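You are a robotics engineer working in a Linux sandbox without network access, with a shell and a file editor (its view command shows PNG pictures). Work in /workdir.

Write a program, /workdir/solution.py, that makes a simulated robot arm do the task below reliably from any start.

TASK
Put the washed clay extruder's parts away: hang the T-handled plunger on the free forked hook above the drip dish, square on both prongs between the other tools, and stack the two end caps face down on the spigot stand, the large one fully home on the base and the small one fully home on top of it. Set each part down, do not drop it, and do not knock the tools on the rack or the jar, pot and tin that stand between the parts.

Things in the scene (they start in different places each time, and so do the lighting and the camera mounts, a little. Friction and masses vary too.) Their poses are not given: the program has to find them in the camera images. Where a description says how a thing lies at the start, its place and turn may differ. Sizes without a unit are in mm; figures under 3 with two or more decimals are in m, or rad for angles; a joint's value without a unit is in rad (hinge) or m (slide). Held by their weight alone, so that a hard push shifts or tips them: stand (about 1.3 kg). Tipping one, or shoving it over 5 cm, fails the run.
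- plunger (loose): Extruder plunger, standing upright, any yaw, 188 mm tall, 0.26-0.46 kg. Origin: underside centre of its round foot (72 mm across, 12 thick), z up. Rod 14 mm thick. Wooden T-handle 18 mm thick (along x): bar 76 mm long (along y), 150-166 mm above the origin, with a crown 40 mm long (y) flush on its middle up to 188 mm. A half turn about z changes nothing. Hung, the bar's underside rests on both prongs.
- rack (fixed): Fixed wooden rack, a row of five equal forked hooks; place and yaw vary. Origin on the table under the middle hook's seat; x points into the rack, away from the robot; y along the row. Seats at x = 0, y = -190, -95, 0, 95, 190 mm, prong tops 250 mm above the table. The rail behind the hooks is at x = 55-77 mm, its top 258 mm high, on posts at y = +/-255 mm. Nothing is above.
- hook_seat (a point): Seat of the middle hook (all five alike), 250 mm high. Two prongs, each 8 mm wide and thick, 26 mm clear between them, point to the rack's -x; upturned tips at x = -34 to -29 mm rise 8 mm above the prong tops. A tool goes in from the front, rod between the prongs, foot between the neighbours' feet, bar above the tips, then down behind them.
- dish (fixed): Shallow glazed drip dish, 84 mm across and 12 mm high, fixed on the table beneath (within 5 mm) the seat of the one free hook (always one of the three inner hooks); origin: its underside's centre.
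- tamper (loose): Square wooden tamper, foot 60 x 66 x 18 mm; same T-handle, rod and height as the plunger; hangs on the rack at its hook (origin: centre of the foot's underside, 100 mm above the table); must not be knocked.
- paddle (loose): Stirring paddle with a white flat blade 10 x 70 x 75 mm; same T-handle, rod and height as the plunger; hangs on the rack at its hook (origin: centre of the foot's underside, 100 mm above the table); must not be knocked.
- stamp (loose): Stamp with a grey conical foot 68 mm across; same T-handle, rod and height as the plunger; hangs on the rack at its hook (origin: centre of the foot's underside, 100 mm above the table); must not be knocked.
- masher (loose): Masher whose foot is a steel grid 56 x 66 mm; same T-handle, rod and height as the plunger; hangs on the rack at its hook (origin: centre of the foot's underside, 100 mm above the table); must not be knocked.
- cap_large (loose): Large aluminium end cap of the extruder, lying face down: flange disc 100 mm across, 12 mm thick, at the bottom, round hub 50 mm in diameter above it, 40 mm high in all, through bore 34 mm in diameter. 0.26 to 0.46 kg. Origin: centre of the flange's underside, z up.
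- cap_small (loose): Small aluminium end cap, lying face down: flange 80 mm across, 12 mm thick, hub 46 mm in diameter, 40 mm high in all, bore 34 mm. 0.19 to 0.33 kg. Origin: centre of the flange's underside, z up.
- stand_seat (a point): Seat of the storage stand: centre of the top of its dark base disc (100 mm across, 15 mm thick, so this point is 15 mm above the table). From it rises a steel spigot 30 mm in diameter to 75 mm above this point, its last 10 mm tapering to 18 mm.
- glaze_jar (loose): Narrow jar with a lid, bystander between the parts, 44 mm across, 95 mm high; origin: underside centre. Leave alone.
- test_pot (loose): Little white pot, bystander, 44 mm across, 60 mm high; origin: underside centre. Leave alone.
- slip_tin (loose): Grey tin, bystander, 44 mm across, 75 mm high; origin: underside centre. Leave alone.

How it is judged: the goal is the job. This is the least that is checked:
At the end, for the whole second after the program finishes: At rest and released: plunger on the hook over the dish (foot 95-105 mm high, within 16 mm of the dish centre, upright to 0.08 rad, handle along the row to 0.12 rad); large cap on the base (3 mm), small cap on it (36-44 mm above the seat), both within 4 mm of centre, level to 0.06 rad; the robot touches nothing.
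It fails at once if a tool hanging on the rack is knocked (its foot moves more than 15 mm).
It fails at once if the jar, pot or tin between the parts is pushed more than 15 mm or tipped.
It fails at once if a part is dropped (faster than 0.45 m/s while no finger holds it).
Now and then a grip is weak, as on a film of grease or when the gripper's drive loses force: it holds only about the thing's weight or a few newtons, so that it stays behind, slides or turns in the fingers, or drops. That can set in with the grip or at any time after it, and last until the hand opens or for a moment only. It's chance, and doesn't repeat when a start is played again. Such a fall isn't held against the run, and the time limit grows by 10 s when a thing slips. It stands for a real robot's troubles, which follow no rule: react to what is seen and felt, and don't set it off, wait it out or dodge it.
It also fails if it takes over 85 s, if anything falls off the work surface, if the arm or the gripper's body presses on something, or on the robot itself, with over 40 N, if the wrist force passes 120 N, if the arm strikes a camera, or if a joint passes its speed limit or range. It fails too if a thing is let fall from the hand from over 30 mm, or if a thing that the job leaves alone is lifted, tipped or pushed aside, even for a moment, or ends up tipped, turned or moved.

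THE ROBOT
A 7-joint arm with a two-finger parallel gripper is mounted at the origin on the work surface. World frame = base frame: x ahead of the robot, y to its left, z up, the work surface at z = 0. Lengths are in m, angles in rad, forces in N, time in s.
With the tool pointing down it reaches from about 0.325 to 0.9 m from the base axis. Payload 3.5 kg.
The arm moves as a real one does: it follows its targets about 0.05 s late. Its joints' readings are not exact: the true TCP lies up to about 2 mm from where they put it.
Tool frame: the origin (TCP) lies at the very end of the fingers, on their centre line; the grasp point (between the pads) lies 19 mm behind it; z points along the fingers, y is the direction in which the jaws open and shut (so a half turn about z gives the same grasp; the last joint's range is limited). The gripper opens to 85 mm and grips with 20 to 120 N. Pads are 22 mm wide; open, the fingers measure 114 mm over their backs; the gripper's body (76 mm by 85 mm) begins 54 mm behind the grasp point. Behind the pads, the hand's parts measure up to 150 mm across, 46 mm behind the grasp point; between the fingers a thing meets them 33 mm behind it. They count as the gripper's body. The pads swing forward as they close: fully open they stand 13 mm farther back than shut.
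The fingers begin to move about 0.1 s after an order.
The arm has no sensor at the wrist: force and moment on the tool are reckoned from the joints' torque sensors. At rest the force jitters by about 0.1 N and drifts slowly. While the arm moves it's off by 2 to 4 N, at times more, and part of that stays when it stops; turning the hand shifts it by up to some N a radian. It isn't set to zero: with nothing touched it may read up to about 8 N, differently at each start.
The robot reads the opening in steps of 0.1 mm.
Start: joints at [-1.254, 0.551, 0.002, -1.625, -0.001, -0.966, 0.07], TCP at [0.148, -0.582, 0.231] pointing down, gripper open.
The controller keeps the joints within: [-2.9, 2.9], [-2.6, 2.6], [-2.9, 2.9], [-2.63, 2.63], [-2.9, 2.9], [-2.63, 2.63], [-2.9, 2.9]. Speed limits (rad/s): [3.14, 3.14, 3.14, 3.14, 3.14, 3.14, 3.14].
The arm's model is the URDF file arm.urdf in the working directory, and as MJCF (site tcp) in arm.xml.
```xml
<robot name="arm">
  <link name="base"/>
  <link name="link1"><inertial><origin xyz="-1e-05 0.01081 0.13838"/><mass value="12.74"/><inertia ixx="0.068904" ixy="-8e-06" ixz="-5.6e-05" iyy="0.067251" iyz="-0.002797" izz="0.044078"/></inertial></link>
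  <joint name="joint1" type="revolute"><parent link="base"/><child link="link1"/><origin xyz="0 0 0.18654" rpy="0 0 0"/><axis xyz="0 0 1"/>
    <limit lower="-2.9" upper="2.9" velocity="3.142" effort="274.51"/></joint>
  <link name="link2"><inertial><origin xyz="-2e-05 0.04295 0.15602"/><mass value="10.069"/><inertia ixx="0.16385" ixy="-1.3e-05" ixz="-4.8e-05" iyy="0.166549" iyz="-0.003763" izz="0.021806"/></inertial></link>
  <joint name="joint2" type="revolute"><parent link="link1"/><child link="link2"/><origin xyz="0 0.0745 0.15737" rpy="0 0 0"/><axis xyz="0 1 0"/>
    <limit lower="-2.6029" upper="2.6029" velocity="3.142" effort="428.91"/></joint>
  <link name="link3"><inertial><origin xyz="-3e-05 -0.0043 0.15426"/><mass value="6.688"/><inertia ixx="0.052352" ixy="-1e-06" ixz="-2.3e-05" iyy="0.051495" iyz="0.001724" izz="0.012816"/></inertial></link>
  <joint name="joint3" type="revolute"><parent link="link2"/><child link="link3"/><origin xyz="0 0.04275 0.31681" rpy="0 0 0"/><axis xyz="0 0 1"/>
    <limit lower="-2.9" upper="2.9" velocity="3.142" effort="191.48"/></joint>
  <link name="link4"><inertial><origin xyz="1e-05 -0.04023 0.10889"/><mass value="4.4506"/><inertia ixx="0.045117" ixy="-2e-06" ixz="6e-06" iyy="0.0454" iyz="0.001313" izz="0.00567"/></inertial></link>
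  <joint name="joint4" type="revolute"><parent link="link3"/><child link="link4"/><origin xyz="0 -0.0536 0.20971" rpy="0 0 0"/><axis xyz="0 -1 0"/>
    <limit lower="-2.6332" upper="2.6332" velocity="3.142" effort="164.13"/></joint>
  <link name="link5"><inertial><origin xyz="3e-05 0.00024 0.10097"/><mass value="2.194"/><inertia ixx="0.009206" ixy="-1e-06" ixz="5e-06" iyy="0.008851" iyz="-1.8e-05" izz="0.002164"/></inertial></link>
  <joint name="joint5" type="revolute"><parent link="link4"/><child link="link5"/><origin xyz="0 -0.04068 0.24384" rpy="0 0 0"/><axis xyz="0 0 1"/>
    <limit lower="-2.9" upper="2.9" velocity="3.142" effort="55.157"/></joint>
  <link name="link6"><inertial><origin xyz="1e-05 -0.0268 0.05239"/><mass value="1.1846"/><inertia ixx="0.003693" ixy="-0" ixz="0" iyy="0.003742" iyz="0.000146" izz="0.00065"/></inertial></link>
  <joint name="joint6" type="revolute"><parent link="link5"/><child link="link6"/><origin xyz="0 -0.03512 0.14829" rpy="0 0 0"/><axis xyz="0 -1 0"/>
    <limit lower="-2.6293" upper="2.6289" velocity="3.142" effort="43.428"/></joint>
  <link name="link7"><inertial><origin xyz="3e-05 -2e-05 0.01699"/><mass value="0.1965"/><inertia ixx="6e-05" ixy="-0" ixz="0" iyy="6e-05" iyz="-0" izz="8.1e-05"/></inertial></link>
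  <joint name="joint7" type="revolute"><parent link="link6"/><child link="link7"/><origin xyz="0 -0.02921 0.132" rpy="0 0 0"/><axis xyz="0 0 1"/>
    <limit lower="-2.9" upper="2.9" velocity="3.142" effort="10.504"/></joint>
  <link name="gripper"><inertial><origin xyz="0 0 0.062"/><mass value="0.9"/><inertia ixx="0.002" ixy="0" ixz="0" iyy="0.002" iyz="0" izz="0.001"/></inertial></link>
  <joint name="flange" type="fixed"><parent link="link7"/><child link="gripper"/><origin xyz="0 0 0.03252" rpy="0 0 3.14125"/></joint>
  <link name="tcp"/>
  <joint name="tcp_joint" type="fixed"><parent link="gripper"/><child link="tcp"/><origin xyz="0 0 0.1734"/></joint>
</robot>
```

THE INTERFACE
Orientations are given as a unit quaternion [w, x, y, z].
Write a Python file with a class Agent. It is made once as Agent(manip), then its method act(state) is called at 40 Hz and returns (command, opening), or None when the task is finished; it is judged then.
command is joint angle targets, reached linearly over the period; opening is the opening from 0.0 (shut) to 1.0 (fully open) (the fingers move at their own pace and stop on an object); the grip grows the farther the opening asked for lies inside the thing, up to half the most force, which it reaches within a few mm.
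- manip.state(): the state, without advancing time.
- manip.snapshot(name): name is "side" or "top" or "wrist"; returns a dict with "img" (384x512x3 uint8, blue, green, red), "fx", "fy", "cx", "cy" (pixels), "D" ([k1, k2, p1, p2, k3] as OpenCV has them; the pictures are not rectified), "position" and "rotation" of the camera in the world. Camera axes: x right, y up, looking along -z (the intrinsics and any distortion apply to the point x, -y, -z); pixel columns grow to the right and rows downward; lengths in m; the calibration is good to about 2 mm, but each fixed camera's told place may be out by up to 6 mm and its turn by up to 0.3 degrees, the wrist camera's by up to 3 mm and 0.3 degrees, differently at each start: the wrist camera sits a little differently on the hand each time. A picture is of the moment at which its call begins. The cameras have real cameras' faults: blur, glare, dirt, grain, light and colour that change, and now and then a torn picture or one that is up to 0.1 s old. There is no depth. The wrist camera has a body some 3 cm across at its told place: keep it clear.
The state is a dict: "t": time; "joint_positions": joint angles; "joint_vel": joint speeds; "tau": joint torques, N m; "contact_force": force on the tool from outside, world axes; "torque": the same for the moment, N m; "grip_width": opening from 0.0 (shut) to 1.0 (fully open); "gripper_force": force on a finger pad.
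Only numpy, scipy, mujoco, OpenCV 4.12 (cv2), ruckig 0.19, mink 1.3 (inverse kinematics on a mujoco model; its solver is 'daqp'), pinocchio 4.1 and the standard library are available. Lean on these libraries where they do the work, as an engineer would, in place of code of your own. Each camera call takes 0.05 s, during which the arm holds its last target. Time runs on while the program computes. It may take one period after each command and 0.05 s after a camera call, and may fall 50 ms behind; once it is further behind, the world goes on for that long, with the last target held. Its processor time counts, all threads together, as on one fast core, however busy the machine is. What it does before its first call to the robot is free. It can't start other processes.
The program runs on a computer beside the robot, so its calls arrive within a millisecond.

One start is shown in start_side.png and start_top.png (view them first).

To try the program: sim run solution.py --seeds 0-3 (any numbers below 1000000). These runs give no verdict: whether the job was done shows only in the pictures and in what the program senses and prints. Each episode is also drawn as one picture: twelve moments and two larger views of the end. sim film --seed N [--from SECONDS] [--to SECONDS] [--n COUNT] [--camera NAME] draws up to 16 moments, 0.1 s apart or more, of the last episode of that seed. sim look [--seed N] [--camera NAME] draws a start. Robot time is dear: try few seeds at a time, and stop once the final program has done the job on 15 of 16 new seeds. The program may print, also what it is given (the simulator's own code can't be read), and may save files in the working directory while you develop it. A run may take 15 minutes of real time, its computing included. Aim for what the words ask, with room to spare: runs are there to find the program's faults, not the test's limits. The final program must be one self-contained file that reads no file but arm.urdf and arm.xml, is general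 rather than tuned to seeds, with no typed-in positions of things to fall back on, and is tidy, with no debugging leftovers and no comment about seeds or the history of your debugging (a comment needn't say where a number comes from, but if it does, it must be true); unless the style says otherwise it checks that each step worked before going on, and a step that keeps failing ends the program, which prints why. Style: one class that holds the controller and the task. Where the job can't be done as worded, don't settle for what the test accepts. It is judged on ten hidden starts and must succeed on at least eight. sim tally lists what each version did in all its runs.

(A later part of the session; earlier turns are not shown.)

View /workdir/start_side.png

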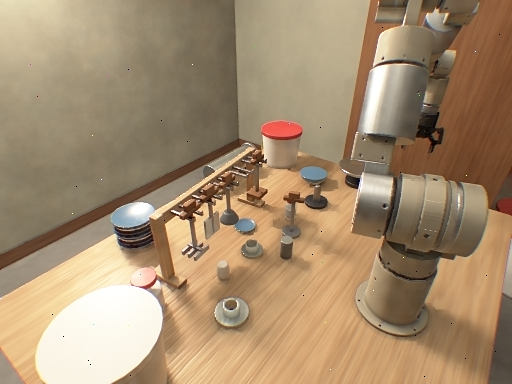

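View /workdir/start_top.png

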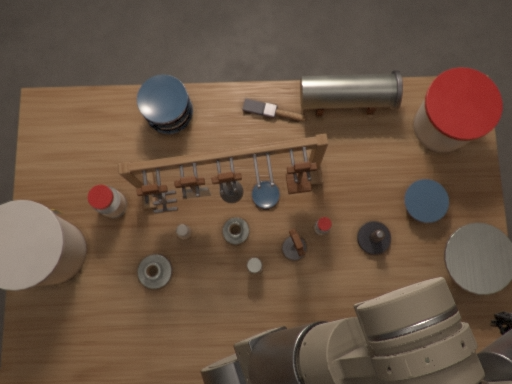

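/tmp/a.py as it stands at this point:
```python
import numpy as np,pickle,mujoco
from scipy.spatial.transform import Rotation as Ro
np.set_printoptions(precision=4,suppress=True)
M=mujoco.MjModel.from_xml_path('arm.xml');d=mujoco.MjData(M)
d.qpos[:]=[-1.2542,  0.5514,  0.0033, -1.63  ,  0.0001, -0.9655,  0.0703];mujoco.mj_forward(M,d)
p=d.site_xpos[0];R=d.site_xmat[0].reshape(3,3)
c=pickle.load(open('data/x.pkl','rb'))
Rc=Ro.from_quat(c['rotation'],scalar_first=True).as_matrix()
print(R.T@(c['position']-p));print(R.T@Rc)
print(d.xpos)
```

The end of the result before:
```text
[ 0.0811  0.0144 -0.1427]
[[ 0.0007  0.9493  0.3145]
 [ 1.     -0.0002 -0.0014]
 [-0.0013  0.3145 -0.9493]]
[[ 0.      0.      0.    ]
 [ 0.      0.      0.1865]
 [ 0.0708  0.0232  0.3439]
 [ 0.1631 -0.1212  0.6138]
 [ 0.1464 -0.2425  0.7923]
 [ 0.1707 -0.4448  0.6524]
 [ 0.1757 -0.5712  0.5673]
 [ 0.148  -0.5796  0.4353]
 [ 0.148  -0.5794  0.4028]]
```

```bash
cd /workdir; cat > dev/p1.py <<'E'
import numpy as np, pickle, mujoco, mink, time, glob
from ruckig import Ruckig, InputParameter, Trajectory, Synchronization
from scipy.spatial.transform import Rotation as Ro
DT=.025
def toolR(yaw,pitch):
    return Ro.from_euler('ZYX',[yaw,-pitch,np.pi]).as_matrix()
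class Agent:
    def __init__(s,m):
        s.m=m
        s.M=mujoco.MjModel.from_xml_path('arm.xml'); s.d=mujoco.MjData(s.M)
        s.cfg=mink.Configuration(s.M)
        s.task=mink.FrameTask('tcp','site',1.0,1.0)
        s.post=mink.PostureTask(s.M,np.array([0,0,.05,0,0,0,0])+1e-4); s.post.set_target(np.zeros(7))
        s.lim=[mink.ConfigurationLimit(s.M)]
        s.g=None; s.open=1.; s.views=[]; s.log=[]
    def fk(s,q):
        s.d.qpos[:]=q; mujoco.mj_kinematics(s.M,s.d); return s.d.site_xpos[0].copy(),s.d.site_xmat[0].reshape(3,3).copy()
    def act(s,st):
        s.st=st
        if s.g is None:
            s.q=np.array(st['joint_positions']); s.cfg.update(s.q); p,R=s.fk(s.q); s.pose=np.r_[p,np.arctan2(R[1,0],R[0,0]),0]; s.g=s.run()
        try: next(s.g)
        except StopIteration: return None
        s.log.append((dict(st),s.q.copy()))
        return s.q,s.open
    def go(s,pose):
        s.pose=np.array(pose)
        s.task.set_target(mink.SE3.from_rotation_and_translation(mink.SO3.from_matrix(toolR(*pose[3:])),s.pose[:3]))
        for _ in range(2):
            s.cfg.integrate_inplace(mink.solve_ik(s.cfg,[s.task,s.post],DT,'daqp',1e-8,limits=s.lim),DT)
        s.q=s.cfg.q.copy()
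    def move(s,goal):
        i=InputParameter(5); i.current_position=list(s.pose); i.target_position=list(goal)
        i.max_velocity=[.5]*3+[1.6,1]; i.max_acceleration=[1.5]*3+[5,3]; i.max_jerk=[10]*3+[30,20]; i.synchronization=Synchronization.Phase
        tr=Trajectory(5); Ruckig(5).calculate(i,tr)
        for t in np.arange(DT,tr.duration+DT,DT):
            s.go(tr.at_time(min(t,tr.duration))[0]); yield
    def snap(s,n):
        st=s.m.state(); c=s.m.snapshot(n); c['name']=n; c['q']=st['joint_positions']; c['t']=st['t']; c['tcp']=s.fk(c['q']); s.views.append(c)
    def run(s):
        s.snap('top'); s.snap('side'); yield
        yield from s.move(np.r_[s.pose[:2],.40,s.pose[3:]])
        for az in [-.6,0,.6]:
            yield from s.move([.45*np.cos(az),.45*np.sin(az),.42,az*.5,.25])
            for _ in range(10): yield
            s.snap('wrist'); yield
        s.snap('top'); yield
        n=len(glob.glob('data/s*.pkl'))
        pickle.dump((s.views,s.log),open('data/s%d_%.4f.pkl'%(n,s.views[0]['position'][0]),'wb')); print(n,s.views[0]['position'])
E
sim run dev/p1.py --seeds 1-3; sim run dev/p1.py --seeds 12; ls data
```

```text
seed 1: ran (6.47 s)
  peaks (forces smoothed over 0.04 s; joint_speed as a share of its limit): {'wrist_N': 2.64, 'joint_speed': 0.44}
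  printed:
    2 [ 0.23302744 -0.01241576  1.45975467]
seed 2: ran (6.47 s)
  peaks (forces smoothed over 0.04 s; joint_speed as a share of its limit): {'wrist_N': 2.63, 'joint_speed': 0.44}
  printed:
    0 [0.24445684 0.00453955 1.46506407]
seed 3: ran (6.47 s)
  peaks (forces smoothed over 0.04 s; joint_speed as a share of its limit): {'wrist_N': 2.64, 'joint_speed': 0.44}
  printed:
    1 [ 0.25748656 -0.0122587   1.4659744 ]
seed 1 drawn, picture: /workdir/pics/film_4_1.png
seed 2 drawn, picture: /workdir/pics/film_4_2.png
seed 3 drawn, picture: /workdir/pics/film_4_3.png
3 run
seed 12: ran (6.47 s)
  peaks (forces smoothed over 0.04 s; joint_speed as a share of its limit): {'wrist_N': 2.63, 'joint_speed': 0.44}
  printed:
    3 [ 0.25261538 -0.00580005  1.45293733]
seed 12 drawn, picture: /workdir/pics/film_5_12.png
1 run
s0_0.2445.pkl
s1_0.2575.pkl
s2_0.2330.pkl
s3_0.2526.pkl
x.pkl
```

```bash
cd /workdir; cat > /tmp/a.py <<'E'
import numpy as np,pickle,cv2,glob
from scipy.spatial.transform import Rotation as Ro
np.set_printoptions(precision=4,suppress=True,linewidth=150)
rows=[]
for f in sorted(glob.glob('data/s*.pkl')):
    V,L=pickle.load(open(f,'rb'))
    rows.append(np.hstack([v['img'] for v in V[2:5][::-1]]))
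    for v in V[2:5]:
        p,R=v['tcp'];Rc=Ro.from_quat(v['rotation'],scalar_first=True).as_matrix()
        print(R.T@(v['position']-p),Ro.from_matrix(R.T@Rc).as_rotvec(),v['fx'],v['cx'])
for st,q in L[::6]: print(round(st['t'],2),(st['joint_positions']-q)*1000,st['contact_force'])
cv2.imwrite('/tmp/m.png',np.vstack(rows))
E
python3 /tmp/a.py
```

View /tmp/m.png

```text
[ 0.081   0.0145 -0.1427] [2.0482 2.0477 0.329 ] 368.264 257.132
[ 0.0811  0.0145 -0.1427] [2.0482 2.0477 0.329 ] 368.264 257.132
[ 0.081   0.0145 -0.1427] [2.0482 2.0477 0.329 ] 368.264 257.132
[ 0.081   0.0145 -0.1427] [2.0482 2.0477 0.329 ] 368.264 257.132
[ 0.081   0.0145 -0.1427] [2.0482 2.0477 0.329 ] 368.264 257.132
[ 0.081   0.0145 -0.1427] [2.0482 2.0477 0.329 ] 368.264 257.132
[ 0.0807  0.0145 -0.1429] [2.0481 2.0479 0.3288] 368.264 257.132
[ 0.081   0.0145 -0.1427] [2.0482 2.0477 0.329 ] 368.264 257.132
[ 0.081   0.0145 -0.1427] [2.0482 2.0477 0.329 ] 368.264 257.132
[ 0.081   0.0145 -0.1427] [2.0482 2.0477 0.329 ] 368.264 257.132
[ 0.0811  0.0145 -0.1427] [2.0482 2.0477 0.329 ] 368.264 257.132
[ 0.0811  0.0145 -0.1427] [2.0482 2.0477 0.329 ] 368.264 257.132
0.0 [0. 0. 0. 0. 0. 0. 0.] [ 3.2583  2.2887 -0.6936]
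0.25 [ -0.1815   5.7876   1.905  -11.1574   0.4945   9.6353  -0.2349] [-0.2547  4.662  -2.3675]
0.4 [ -0.557   23.4506   1.3364 -29.244    0.4488  43.5208  -0.1411] [ 1.3208  4.3397 -3.8988]
0.55 [ -0.3971  23.7549   0.9483 -46.7577   0.4208  64.1965  -0.1449] [ 0.4836  1.8175 -2.3744]
0.7 [ -0.1548   7.6166   0.3882 -39.1258   0.2841  50.0127  -0.149 ] [1.376  3.4782 1.0389]
0.85 [ -0.1428  -3.637    0.1841 -10.4797   0.2624  14.9039  -0.1494] [-0.4452  2.3545  0.1119]
1.0 [-0.6703 -2.2424  0.354  -1.2257  0.5675  0.2195  0.0851] [ 0.479   2.902  -2.9972]
1.15 [-23.7119  27.8842  -0.4428  31.7055   1.3732 -23.8959   7.5301] [-1.3025  1.4628 -0.7313]
1.3 [-52.9317  51.4688  -0.8564  61.6422  -0.9707 -36.1197  31.392 ] [0.9149 0.8206 0.1589]
1.45 [-64.4665  55.7915  -0.7173  65.4429  -7.1178 -32.6989  47.9728] [ 0.0649  1.0875 -0.2026]
1.6 [-72.2684  39.0775  -1.1411  45.1331  -9.7855 -24.1782  41.4284] [-0.4744  1.2215 -0.591 ]
1.75 [-72.2737  17.9512  -1.2815  21.6757 -10.1688 -19.0548  28.1003] [-0.2727  2.0833 -2.2544]
1.9 [-38.584   -4.966   -1.0296   1.9259  -7.0797 -18.9903   9.7688] [ 2.0451  3.653  -0.461 ]
2.05 [ 0.4457 -5.2541 -0.9795 -2.8661 -0.9787 -3.0252  1.7775] [ 2.1317  2.8008 -1.0066]
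2.2 [ 1.2678 -3.5403 -1.5812 -1.9052 -0.5356 -0.96    0.1737] [-0.5853  3.5617  0.1357]
2.35 [-1.0244 -0.5481 -1.1076 -0.9376 -0.5393 -0.451   0.0828] [-0.8378  1.2925  1.4338]
2.55 [-9.2722  2.0122 -0.5016  1.8961  0.9058 -0.5979 -4.6153] [-0.1561  2.1179  0.34  ]
2.7 [-48.972   12.922   -0.9652  12.0714   7.6301  -2.021  -25.832 ] [ 0.4354 -0.4519 -2.1956]
2.85 [-91.6417  11.6538  -1.0458  12.4566  14.8838  -3.6356 -53.1611] [ 1.818   0.0629 -0.6017]
3.0 [-97.0755  -5.0336  -0.4274   0.2344  17.2797  -3.485  -59.544 ] [ 1.7608  1.0656 -2.235 ]
3.15 [-59.9897 -14.0079   1.0572  -8.9475  12.0193  -1.6762 -37.9368] [ 0.1948  3.4568 -1.0648]
3.3 [-16.4997  -5.5691   1.8594  -4.3555   5.4165  -0.0172 -12.5186] [ 0.2158  2.8046 -1.9134]
3.45 [ 1.3329  0.3707  1.2977 -0.3581  1.325   0.0477 -0.6328] [1.8142 2.1054 0.4092]
3.6 [-0.7991  0.1088  0.7366 -0.45    0.5247 -0.0533 -0.0691] [ 2.2167  3.4077 -0.5614]
3.8 [-2.0453  0.0755  0.2886 -0.2186  0.3058 -0.0211 -0.3502] [ 2.6143  3.2315 -2.0583]
3.95 [-27.8787   6.4345  -0.7699   7.1007   3.3149   0.0669 -13.9209] [ 1.2692  0.9149 -1.2909]
4.1 [-72.7086  11.5273  -1.1102  12.4157  10.4007   0.7699 -40.9731] [ 2.0905 -0.944  -1.5247]
4.25 [-99.9333   0.2286  -0.8286   4.5906  15.1352   3.189  -59.5317] [ 2.667   1.989  -1.3528]
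4.4 [-81.2461 -15.2303  -0.305   -8.598   12.2621   3.6365 -48.8446] [ 1.4884  1.2305 -0.1675]
4.55 [-35.7386 -12.2936   0.2878  -8.536    5.9534   3.3252 -22.2909] [ 1.6864  2.5784 -0.7248]
4.7 [-2.302  -1.6009  0.2795 -1.1771  1.4823  2.1208 -3.441 ] [ 2.4833  4.6743 -1.0348]
4.85 [ 0.22   -0.4479 -0.4569 -0.2113 -0.0136  0.3945  0.0118] [ 1.5174  0.1954 -0.8735]
5.0 [-1.2136 -0.4212 -0.4153 -0.1757 -0.0134  0.2982  0.0399] [ 1.6071  1.2497 -0.049 ]
```

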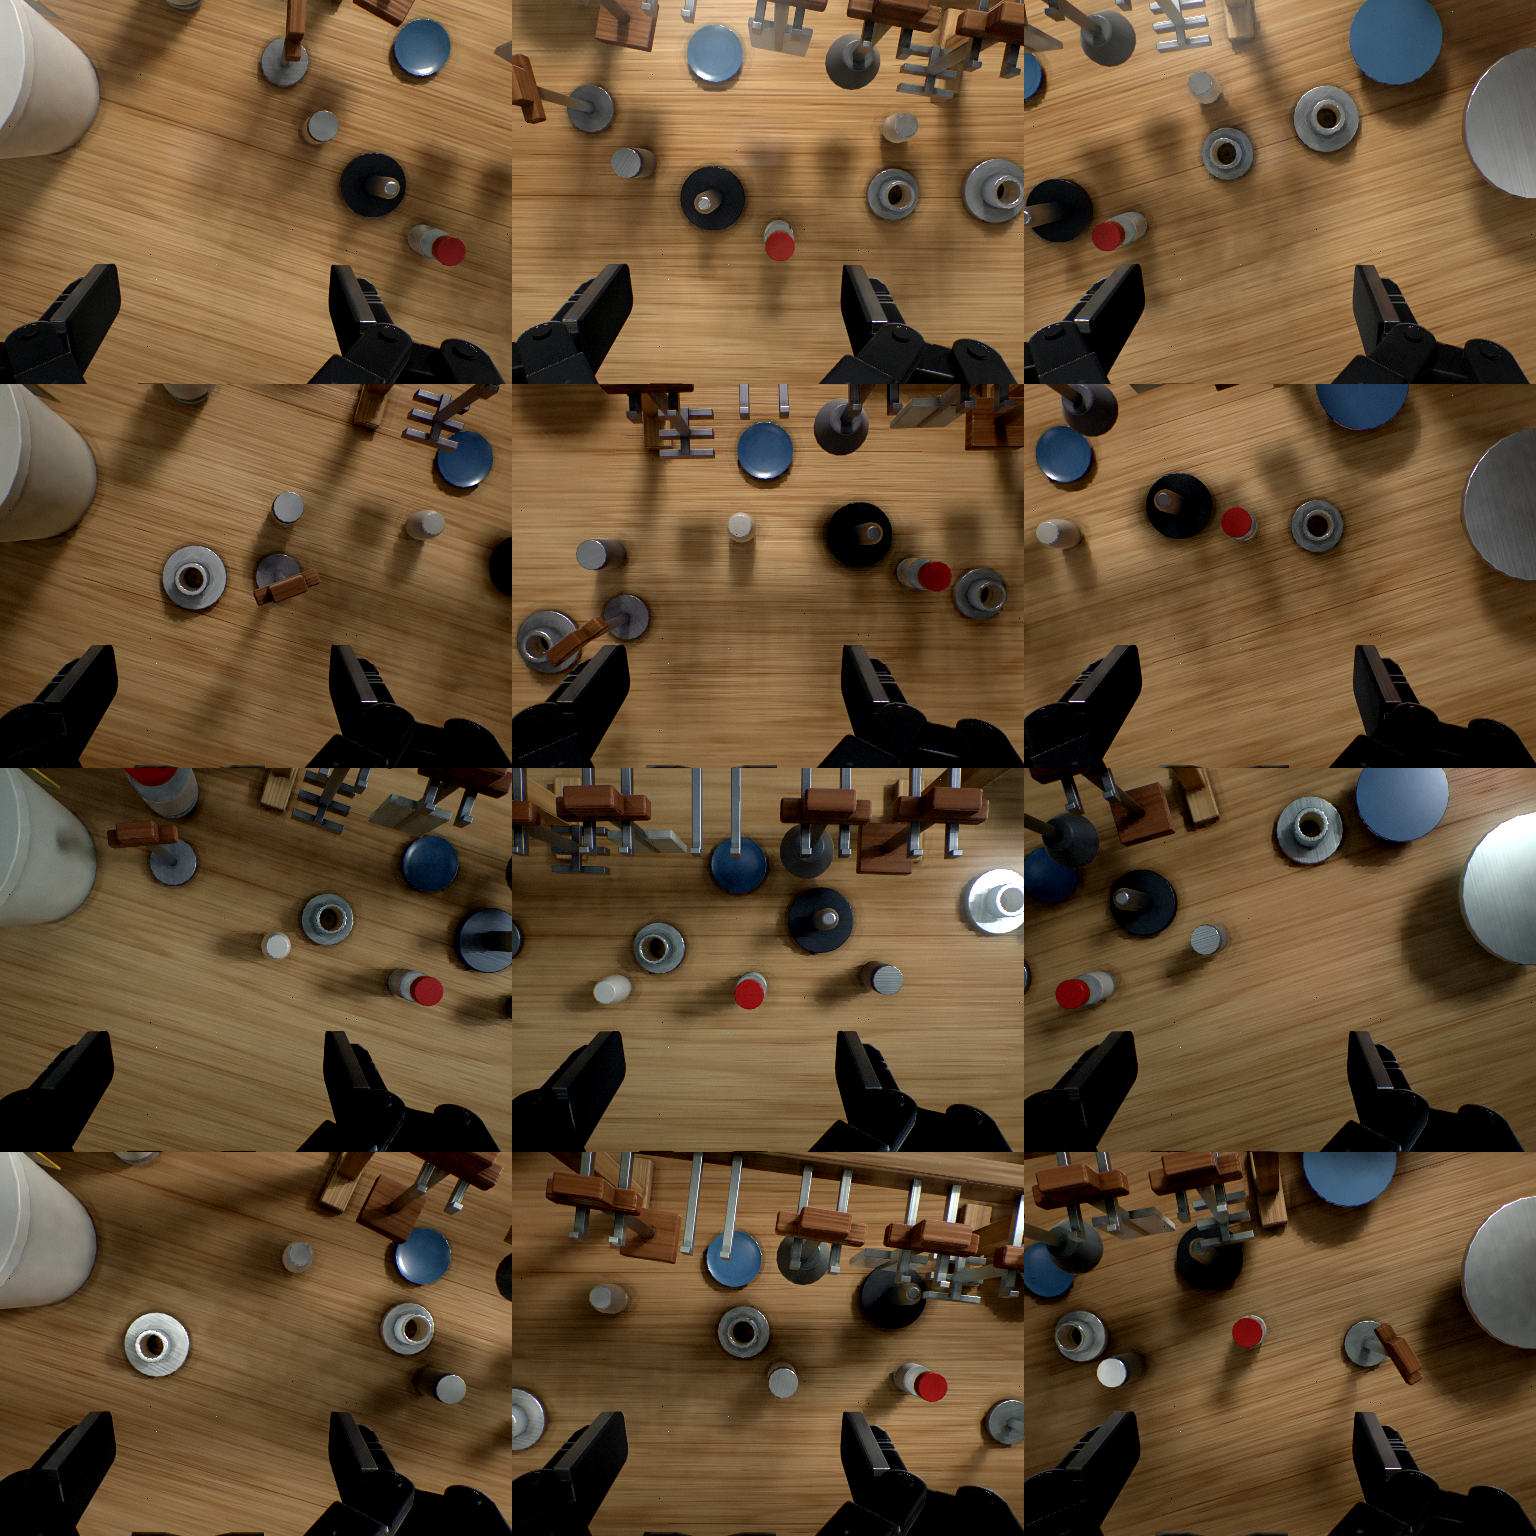

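```bash
cd /workdir; cat > dev/v0.py <<'E'
import numpy as np,pickle,cv2,glob,time
from scipy.spatial.transform import Rotation as Ro
from scipy import ndimage
np.set_printoptions(precision=4,suppress=True,linewidth=150)
def prep(c):
    K=np.array([[c['fx'],0,c['cx']],[0,c['fy'],c['cy']],[0,0,1]])
    img=cv2.undistort(c['img'],K,np.asarray(c['D']))
    R=Ro.from_quat(c['rotation'],scalar_first=True).as_matrix()@np.diag([1,-1,-1])
    l=np.log(img.astype(np.float32)+15)
    f=cv2.merge([l.mean(2),2*(l[...,0]-l[...,2]),2*(l[...,1]-l[...,2])])
    def field(s,eps):
        g=cv2.GaussianBlur(f,(0,0),s)
        gx=cv2.Scharr(g,-1,1,0)/32;gy=cv2.Scharr(g,-1,0,1)/32
        xx=(gx*gx).sum(2);yy=(gy*gy).sum(2);xy=(gx*gy).sum(2)
        return cv2.merge([xx-yy,2*xy])/(xx+yy+eps**2)[...,None]
    return dict(img=img,P=(K@R.T).astype(np.float32),pos=np.array(c['position']),F=field(1.2,.08))
def ring(r,z,n):
    a=np.arange(n)*2*np.pi/n
    return np.c_[r*np.cos(a),r*np.sin(a),0*a+z,-np.sin(a),np.cos(a),0*a]
MOD={'large':[(.05,.012,24),(.025,.04,10),(.017,.04,10)],'small':[(.04,.012,24),(.023,.04,10),(.017,.04,10)],
'stand':[(.05,.015,24),(.009,.09,8)],'plunger':[(.036,.012,24)],'dish':[(.042,.012,24)],'jar':[(.022,.095,20)],'pot':[(.022,.06,20)],'tin':[(.022,.075,20)]}
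def score(v,m,xy):
    h=(m[:,:3]-v['pos']).astype(np.float32)@v['P'].T; t=m[:,3:].astype(np.float32)@v['P'].T
    o=xy.astype(np.float32)@v['P'][:,:2].T
    w=1/(h[:,2]+o[:,2:]);u=(h[:,0]+o[:,:1])*w;vv=(h[:,1]+o[:,1:2])*w
    tu=t[:,0]-u*t[:,2];tv=t[:,1]-vv*t[:,2]
    F=cv2.remap(v['F'],u,vv,cv2.INTER_LINEAR)
    ok=(u>3)&(u<508)&(vv>3)&(vv<270)
    s=(F[...,0]*(tv*tv-tu*tu)-F[...,1]*2*tu*tv)/(tu*tu+tv*tv)
    return (s*ok).mean(1),ok.mean(1)
X,Y=np.meshgrid(np.arange(.25,.75,.004),np.arange(-.5,.5,.004),indexing='ij');xy=np.c_[X.ravel(),Y.ravel()]
for f in sorted(glob.glob('data/s*.pkl')):
    V,L=pickle.load(open(f,'rb'));t0=time.time()
    W=[prep(v) for v in V[2:5]];print(f,time.time()-t0)
    for n,rs in MOD.items():
        m=np.vstack([ring(*r) for r in rs])
        S=[score(v,m,xy) for v in W]
        s=sum(ndimage.maximum_filter(a.reshape(X.shape),2) for a,b in S)/(sum(b for a,b in S).reshape(X.shape)+.3)
        pk=np.argwhere(s==ndimage.maximum_filter(s,11));pk=sorted(pk,key=lambda p:-s[tuple(p)])[:4]
        print(n,[(round(float(X[tuple(p)]),3),round(float(Y[tuple(p)]),3),round(float(s[tuple(p)]),2)) for p in pk])
    print(time.time()-t0)
E
python3 dev/v0.py
```

```text
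data/s0_0.2445.pkl 0.20413899421691895
large [(0.45, -0.364, 0.67), (0.454, -0.364, 0.67), (0.442, 0.076, 0.59), (0.65, 0.072, 0.31)]
small [(0.446, -0.204, 0.72), (0.45, -0.204, 0.72), (0.658, 0.068, 0.47), (0.446, -0.356, 0.35)]
stand [(0.442, 0.076, 0.84), (0.45, -0.364, 0.65), (0.454, -0.364, 0.65), (0.65, 0.072, 0.39)]
plunger [(0.578, 0.256, 0.67), (0.578, 0.26, 0.67), (0.582, 0.256, 0.67), (0.582, 0.26, 0.67)]
dish [(0.662, 0.068, 0.87), (0.446, -0.204, 0.68), (0.45, -0.204, 0.68), (0.65, 0.436, 0.42)]
jar [(0.386, -0.028, 0.68), (0.602, 0.42, 0.53), (0.45, 0.08, 0.46), (0.494, 0.176, 0.44)]
pot [(0.494, 0.184, 0.8), (0.498, 0.184, 0.8), (0.614, 0.432, 0.52), (0.45, -0.204, 0.51)]
tin [(0.494, 0.18, 0.74), (0.494, 0.184, 0.74), (0.498, 0.18, 0.74), (0.498, 0.184, 0.74)]
3.18890643119812
data/s1_0.2575.pkl 0.28111743927001953
large [(0.346, 0.332, 0.67), (0.514, -0.148, 0.58), (0.418, -0.336, 0.37), (0.418, -0.332, 0.37)]
small [(0.422, -0.34, 0.74), (0.426, -0.34, 0.74), (0.638, -0.008, 0.47), (0.638, -0.004, 0.47)]
stand [(0.514, -0.148, 0.83), (0.346, 0.332, 0.61), (0.63, -0.008, 0.39), (0.586, -0.468, 0.35)]
plunger [(0.422, -0.34, 0.61), (0.386, 0.208, 0.59), (0.386, 0.212, 0.59), (0.39, 0.208, 0.59)]
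dish [(0.638, -0.008, 0.84), (0.638, -0.004, 0.84), (0.642, -0.008, 0.84), (0.642, -0.004, 0.84)]
jar [(0.454, -0.232, 0.68), (0.458, -0.232, 0.68), (0.506, -0.152, 0.47), (0.506, -0.148, 0.47)]
pot [(0.486, 0.232, 0.69), (0.458, -0.232, 0.58), (0.458, -0.228, 0.58), (0.35, 0.328, 0.57)]
tin [(0.458, -0.236, 0.74), (0.482, 0.228, 0.72), (0.482, 0.232, 0.72), (0.486, 0.228, 0.72)]
3.308143377304077
data/s2_0.2330.pkl 0.17008304595947266
large [(0.538, -0.368, 0.68), (0.542, -0.368, 0.68), (0.514, -0.092, 0.57), (0.606, 0.468, 0.37)]
small [(0.47, 0.156, 0.72), (0.594, 0.032, 0.46), (0.598, 0.032, 0.46), (0.618, 0.484, 0.4)]
stand [(0.51, -0.092, 0.82), (0.514, -0.092, 0.82), (0.538, -0.364, 0.61), (0.542, -0.364, 0.61)]
plunger [(0.482, 0.408, 0.67), (0.486, 0.408, 0.67), (0.47, 0.156, 0.59), (0.618, 0.48, 0.59)]
dish [(0.594, 0.032, 0.79), (0.466, 0.156, 0.74), (0.622, 0.476, 0.6), (0.622, 0.48, 0.6)]
jar [(0.41, 0.012, 0.75), (0.414, 0.012, 0.75), (0.578, 0.448, 0.48), (0.502, -0.1, 0.45)]
pot [(0.426, -0.176, 0.73), (0.43, -0.176, 0.73), (0.534, -0.356, 0.54), (0.474, 0.152, 0.54)]
tin [(0.426, -0.176, 0.73), (0.43, -0.176, 0.73), (0.41, 0.016, 0.63), (0.466, 0.152, 0.5)]
2.399639368057251
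data/s3_0.2526.pkl 0.14896106719970703
large [(0.33, 0.388, 0.68), (0.334, 0.388, 0.68), (0.526, -0.204, 0.43), (0.474, 0.024, 0.37)]
small [(0.47, 0.024, 0.75), (0.47, 0.028, 0.75), (0.338, 0.38, 0.45), (0.578, 0.04, 0.4)]
stand [(0.526, -0.204, 0.64), (0.526, -0.2, 0.64), (0.334, 0.392, 0.59), (0.578, 0.048, 0.4)]
plunger [(0.326, -0.392, 0.59), (0.47, 0.028, 0.59), (0.574, 0.036, 0.51), (0.342, 0.38, 0.46)]
dish [(0.582, 0.04, 0.75), (0.466, 0.024, 0.75), (0.47, 0.024, 0.75), (0.322, -0.396, 0.56)]
jar [(0.398, -0.232, 0.69), (0.402, -0.232, 0.69), (0.718, -0.048, 0.58), (0.718, -0.044, 0.58)]
pot [(0.402, -0.032, 0.74), (0.734, -0.04, 0.71), (0.402, -0.228, 0.58), (0.402, -0.224, 0.58)]
tin [(0.402, -0.032, 0.81), (0.398, -0.232, 0.71), (0.726, -0.044, 0.68), (0.73, 0.032, 0.49)]
2.497236967086792
```

```bash
cd /workdir; rm pics/look_*; for s in $(seq 13 52); do sim look --seed $s --camera top | sed 's/picture: //' | xargs -I{} mv {} /tmp/top_$s.png; done; python3 -c "
import cv2,numpy as np
for k in range(2):
  im=[]
  for s in range(13+20*k,33+20*k):
    i=cv2.imread(f'/tmp/top_{s}.png')[90:320,80:460].copy(); i=np.clip(i*(120/i.mean()),0,255).astype('uint8');cv2.putText(i,str(s),(5,20),0,.7,(255,255,255),2); im.append(i)
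  cv2.imwrite(f'/tmp/m{k}.png',np.vstack([np.hstack(im[i*4:i*4+4]) for i in range(5)]))"
```

View /tmp/m0.png

View /tmp/m1.png

View /workdir/pics/film_5_12.png

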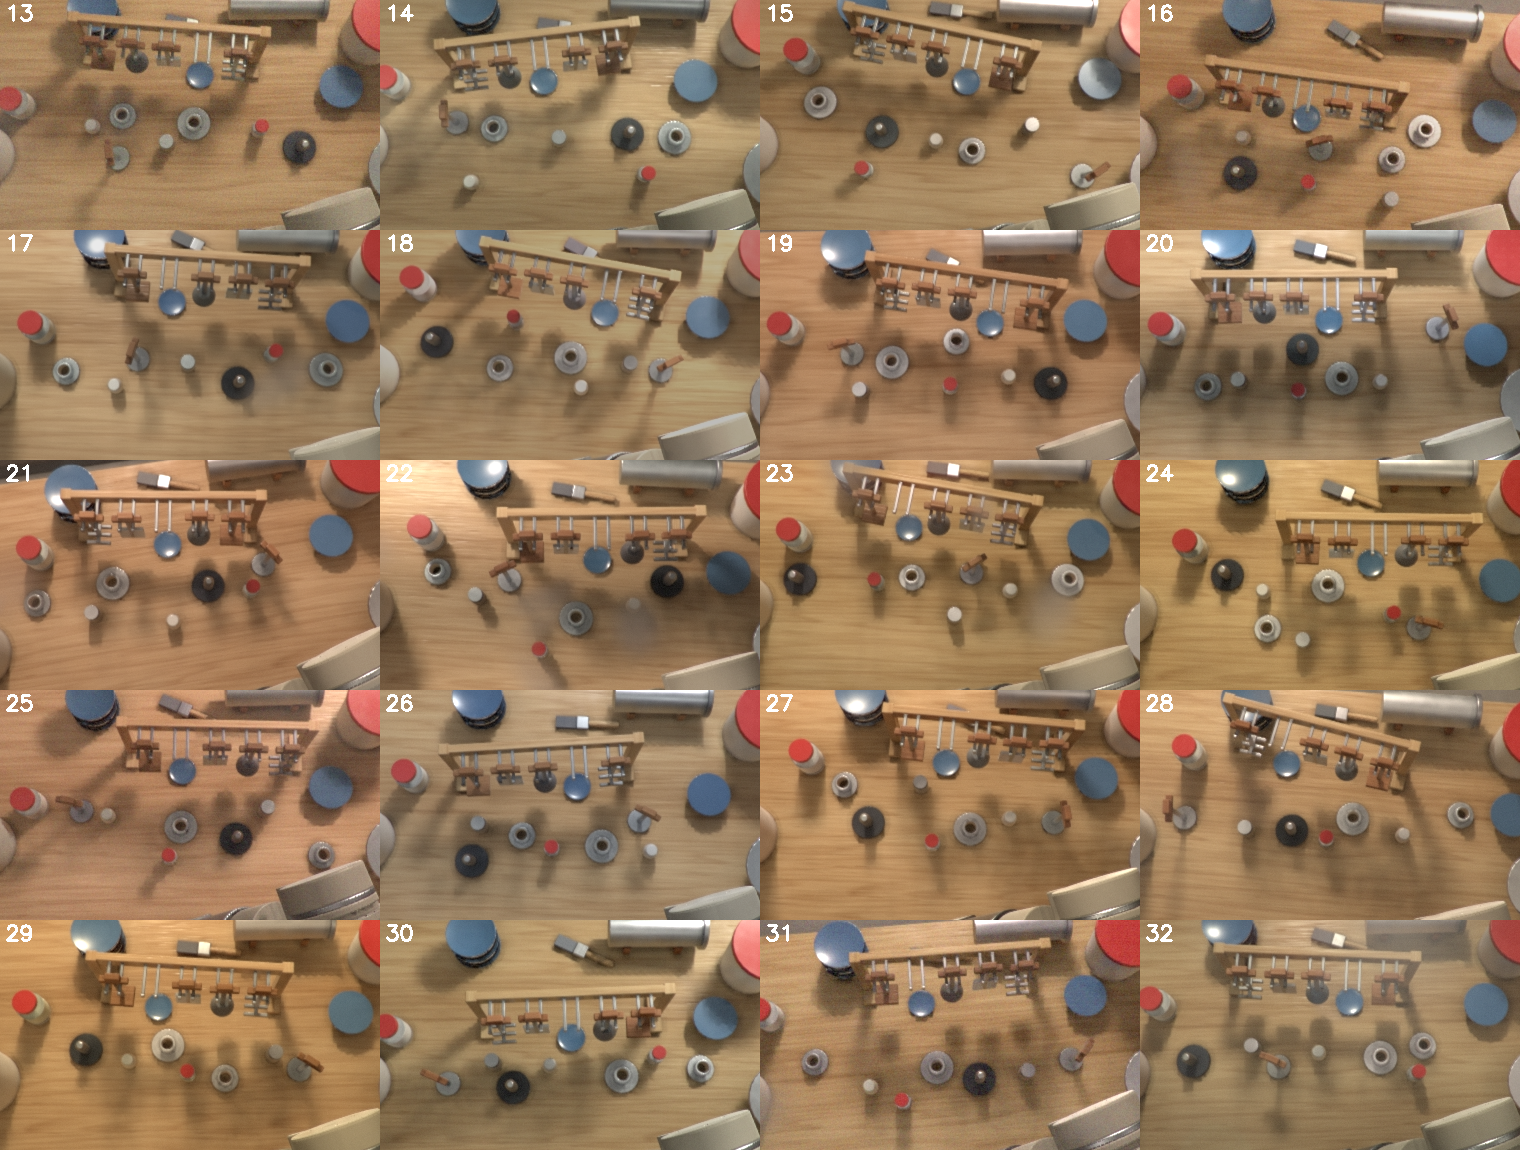

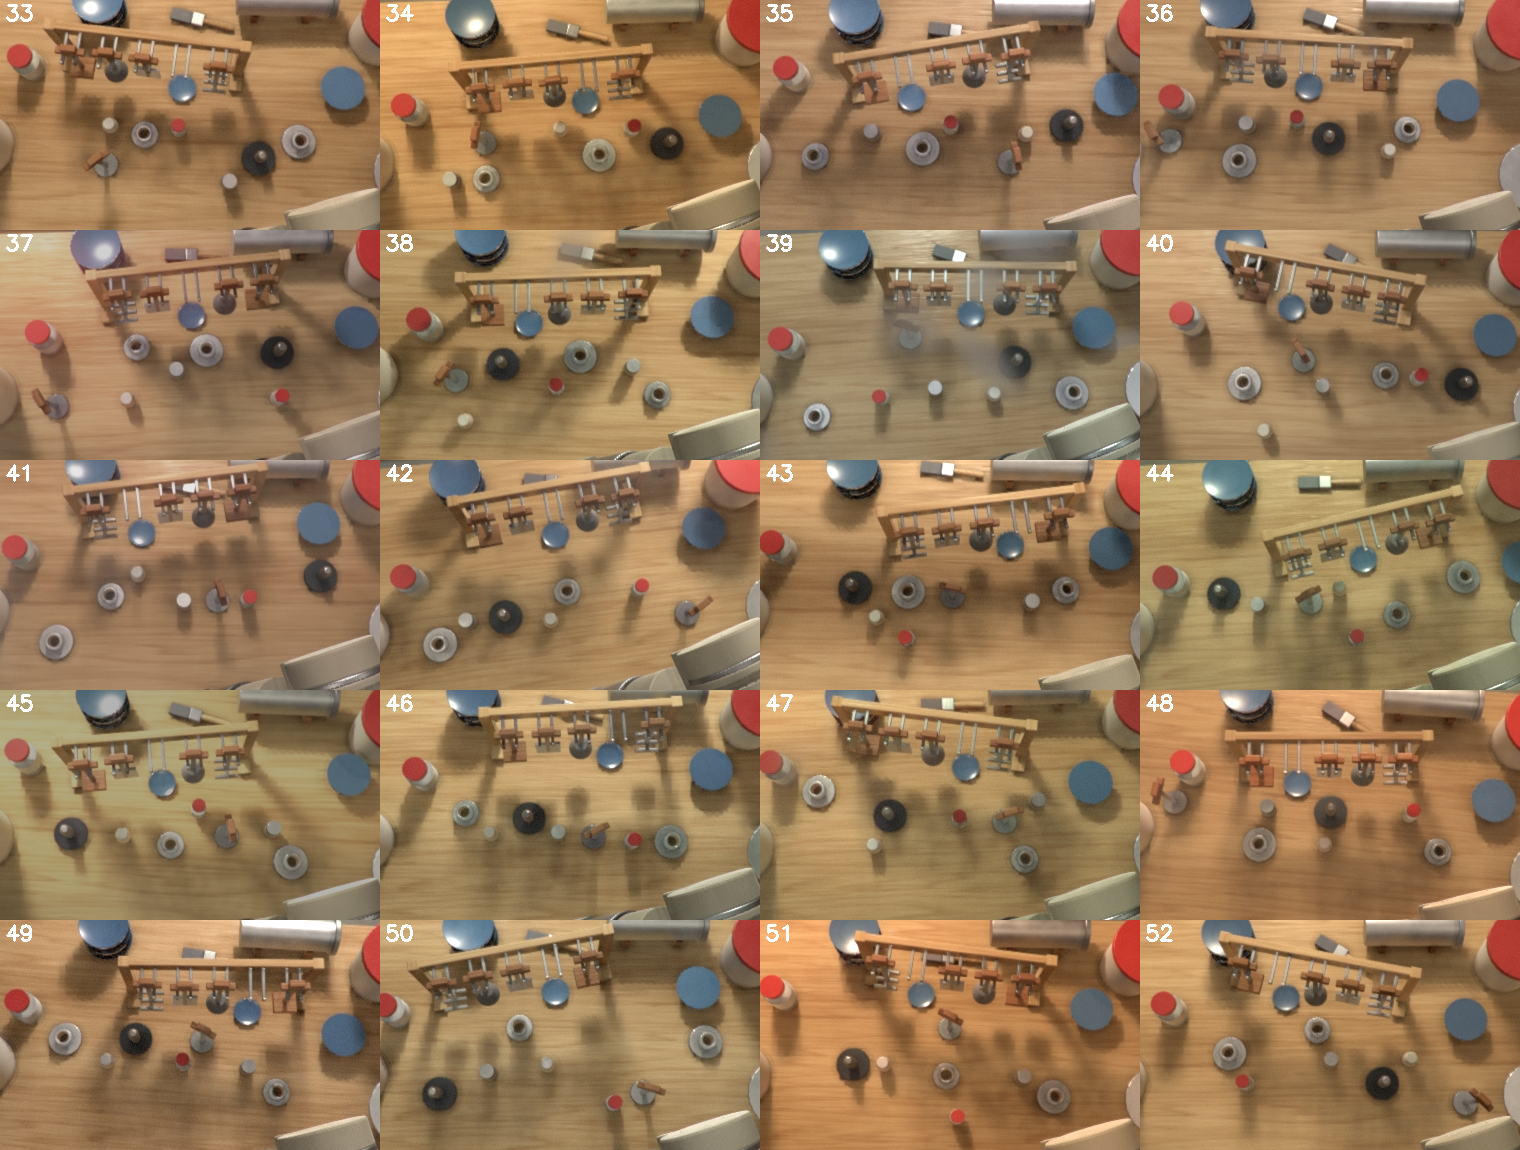

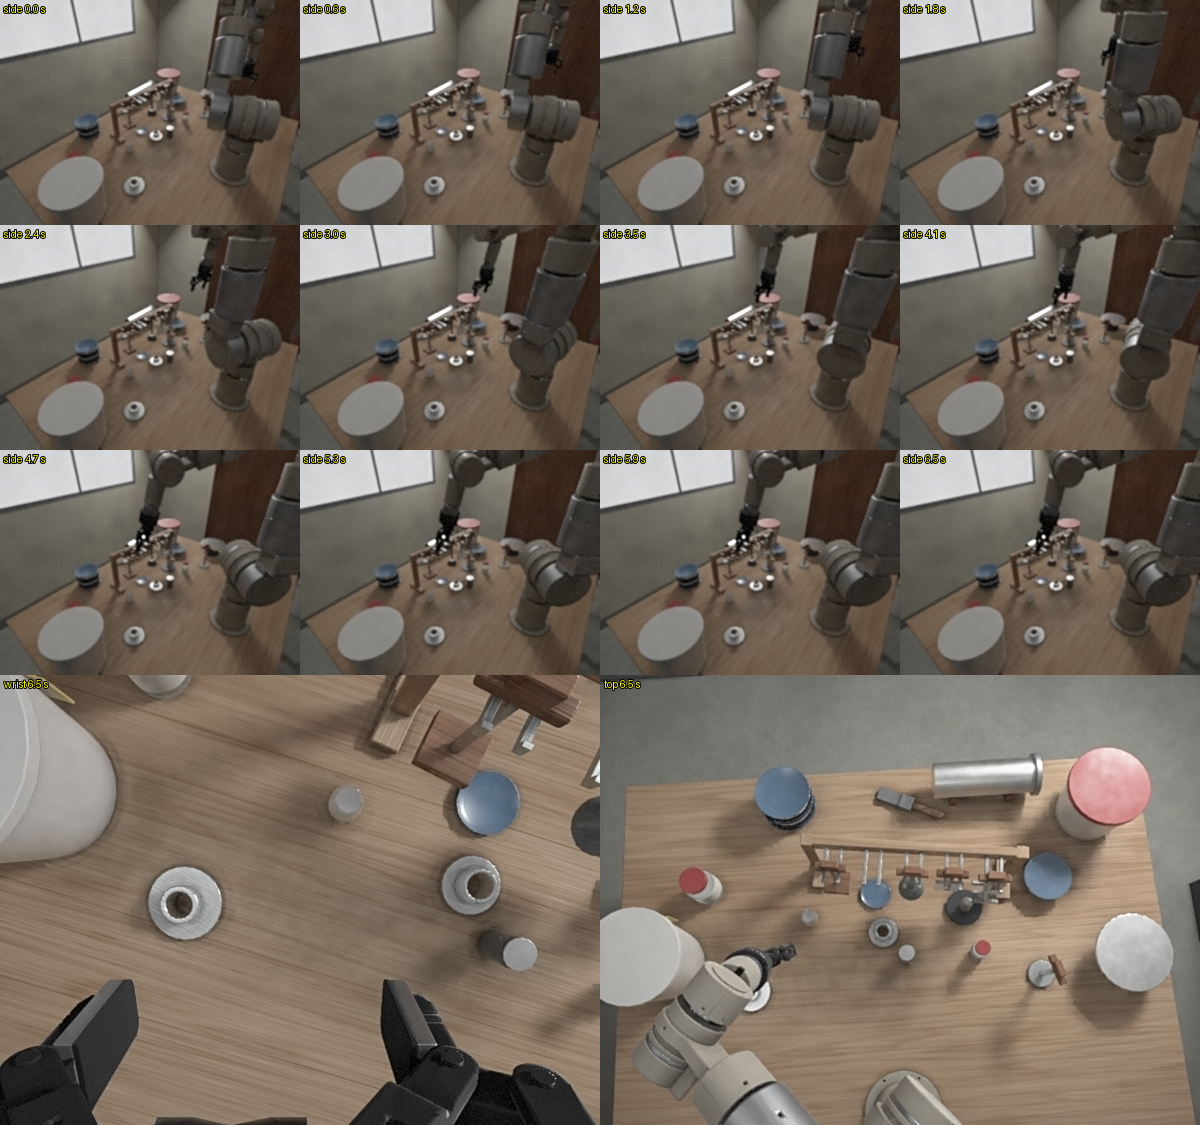

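```bash
cd /workdir; cat > /tmp/a.py <<'E'
import numpy as np,pickle,cv2,glob
fs=sorted(glob.glob('data/s*.pkl'))
V=pickle.load(open(fs[2],'rb'))[0]
a=cv2.resize(V[3]['img'][0:240,100:420],None,fx=4,fy=4,interpolation=cv2.INTER_CUBIC)
cv2.imwrite('/tmp/a.png',(255*(a/255)**.7).astype('uint8'))
rows=[]
for f in fs:
    V=pickle.load(open(f,'rb'))[0];r=[]
    for v in (V[0],V[1],V[3]):
        l=np.log(cv2.GaussianBlur(v['img'],(0,0),1).astype('f')+15)
        c=np.dstack([l[...,0]-l[...,2],l[...,1]-l[...,2],l.mean(2)])
        m=np.median(c[220:300,150:330].reshape(-1,3),0);print(m);c-=m
        r.append(cv2.applyColorMap(np.clip((c[...,0]+.5)/2*255,0,255).astype('uint8'),cv2.COLORMAP_TURBO))
    rows.append(np.hstack(r))
cv2.imwrite('/tmp/m.png',np.vstack(rows))
E
python3 /tmp/a.py
```

View /tmp/a.png

View /tmp/m.png

```text
[-0.58617496 -0.22516155  4.541032  ]
[-0.43226337 -0.19004393  5.122267  ]
[-0.6700239 -0.2573347  4.683513 ]
[-0.4700036  -0.18232155  4.4780173 ]
[-0.56060076 -0.18915439  5.211557  ]
[-0.6773987  -0.25691032  4.5657334 ]
[-0.44456816 -0.1661272   5.0082664 ]
[-0.39849663 -0.12967777  4.9614315 ]
[-0.5266094 -0.1857171  4.802105 ]
[-0.5364933  -0.25228024  4.753815  ]
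[-0.32239866 -0.09531021  4.603802  ]
[-0.6377969  -0.23700094  4.567755  ]
```

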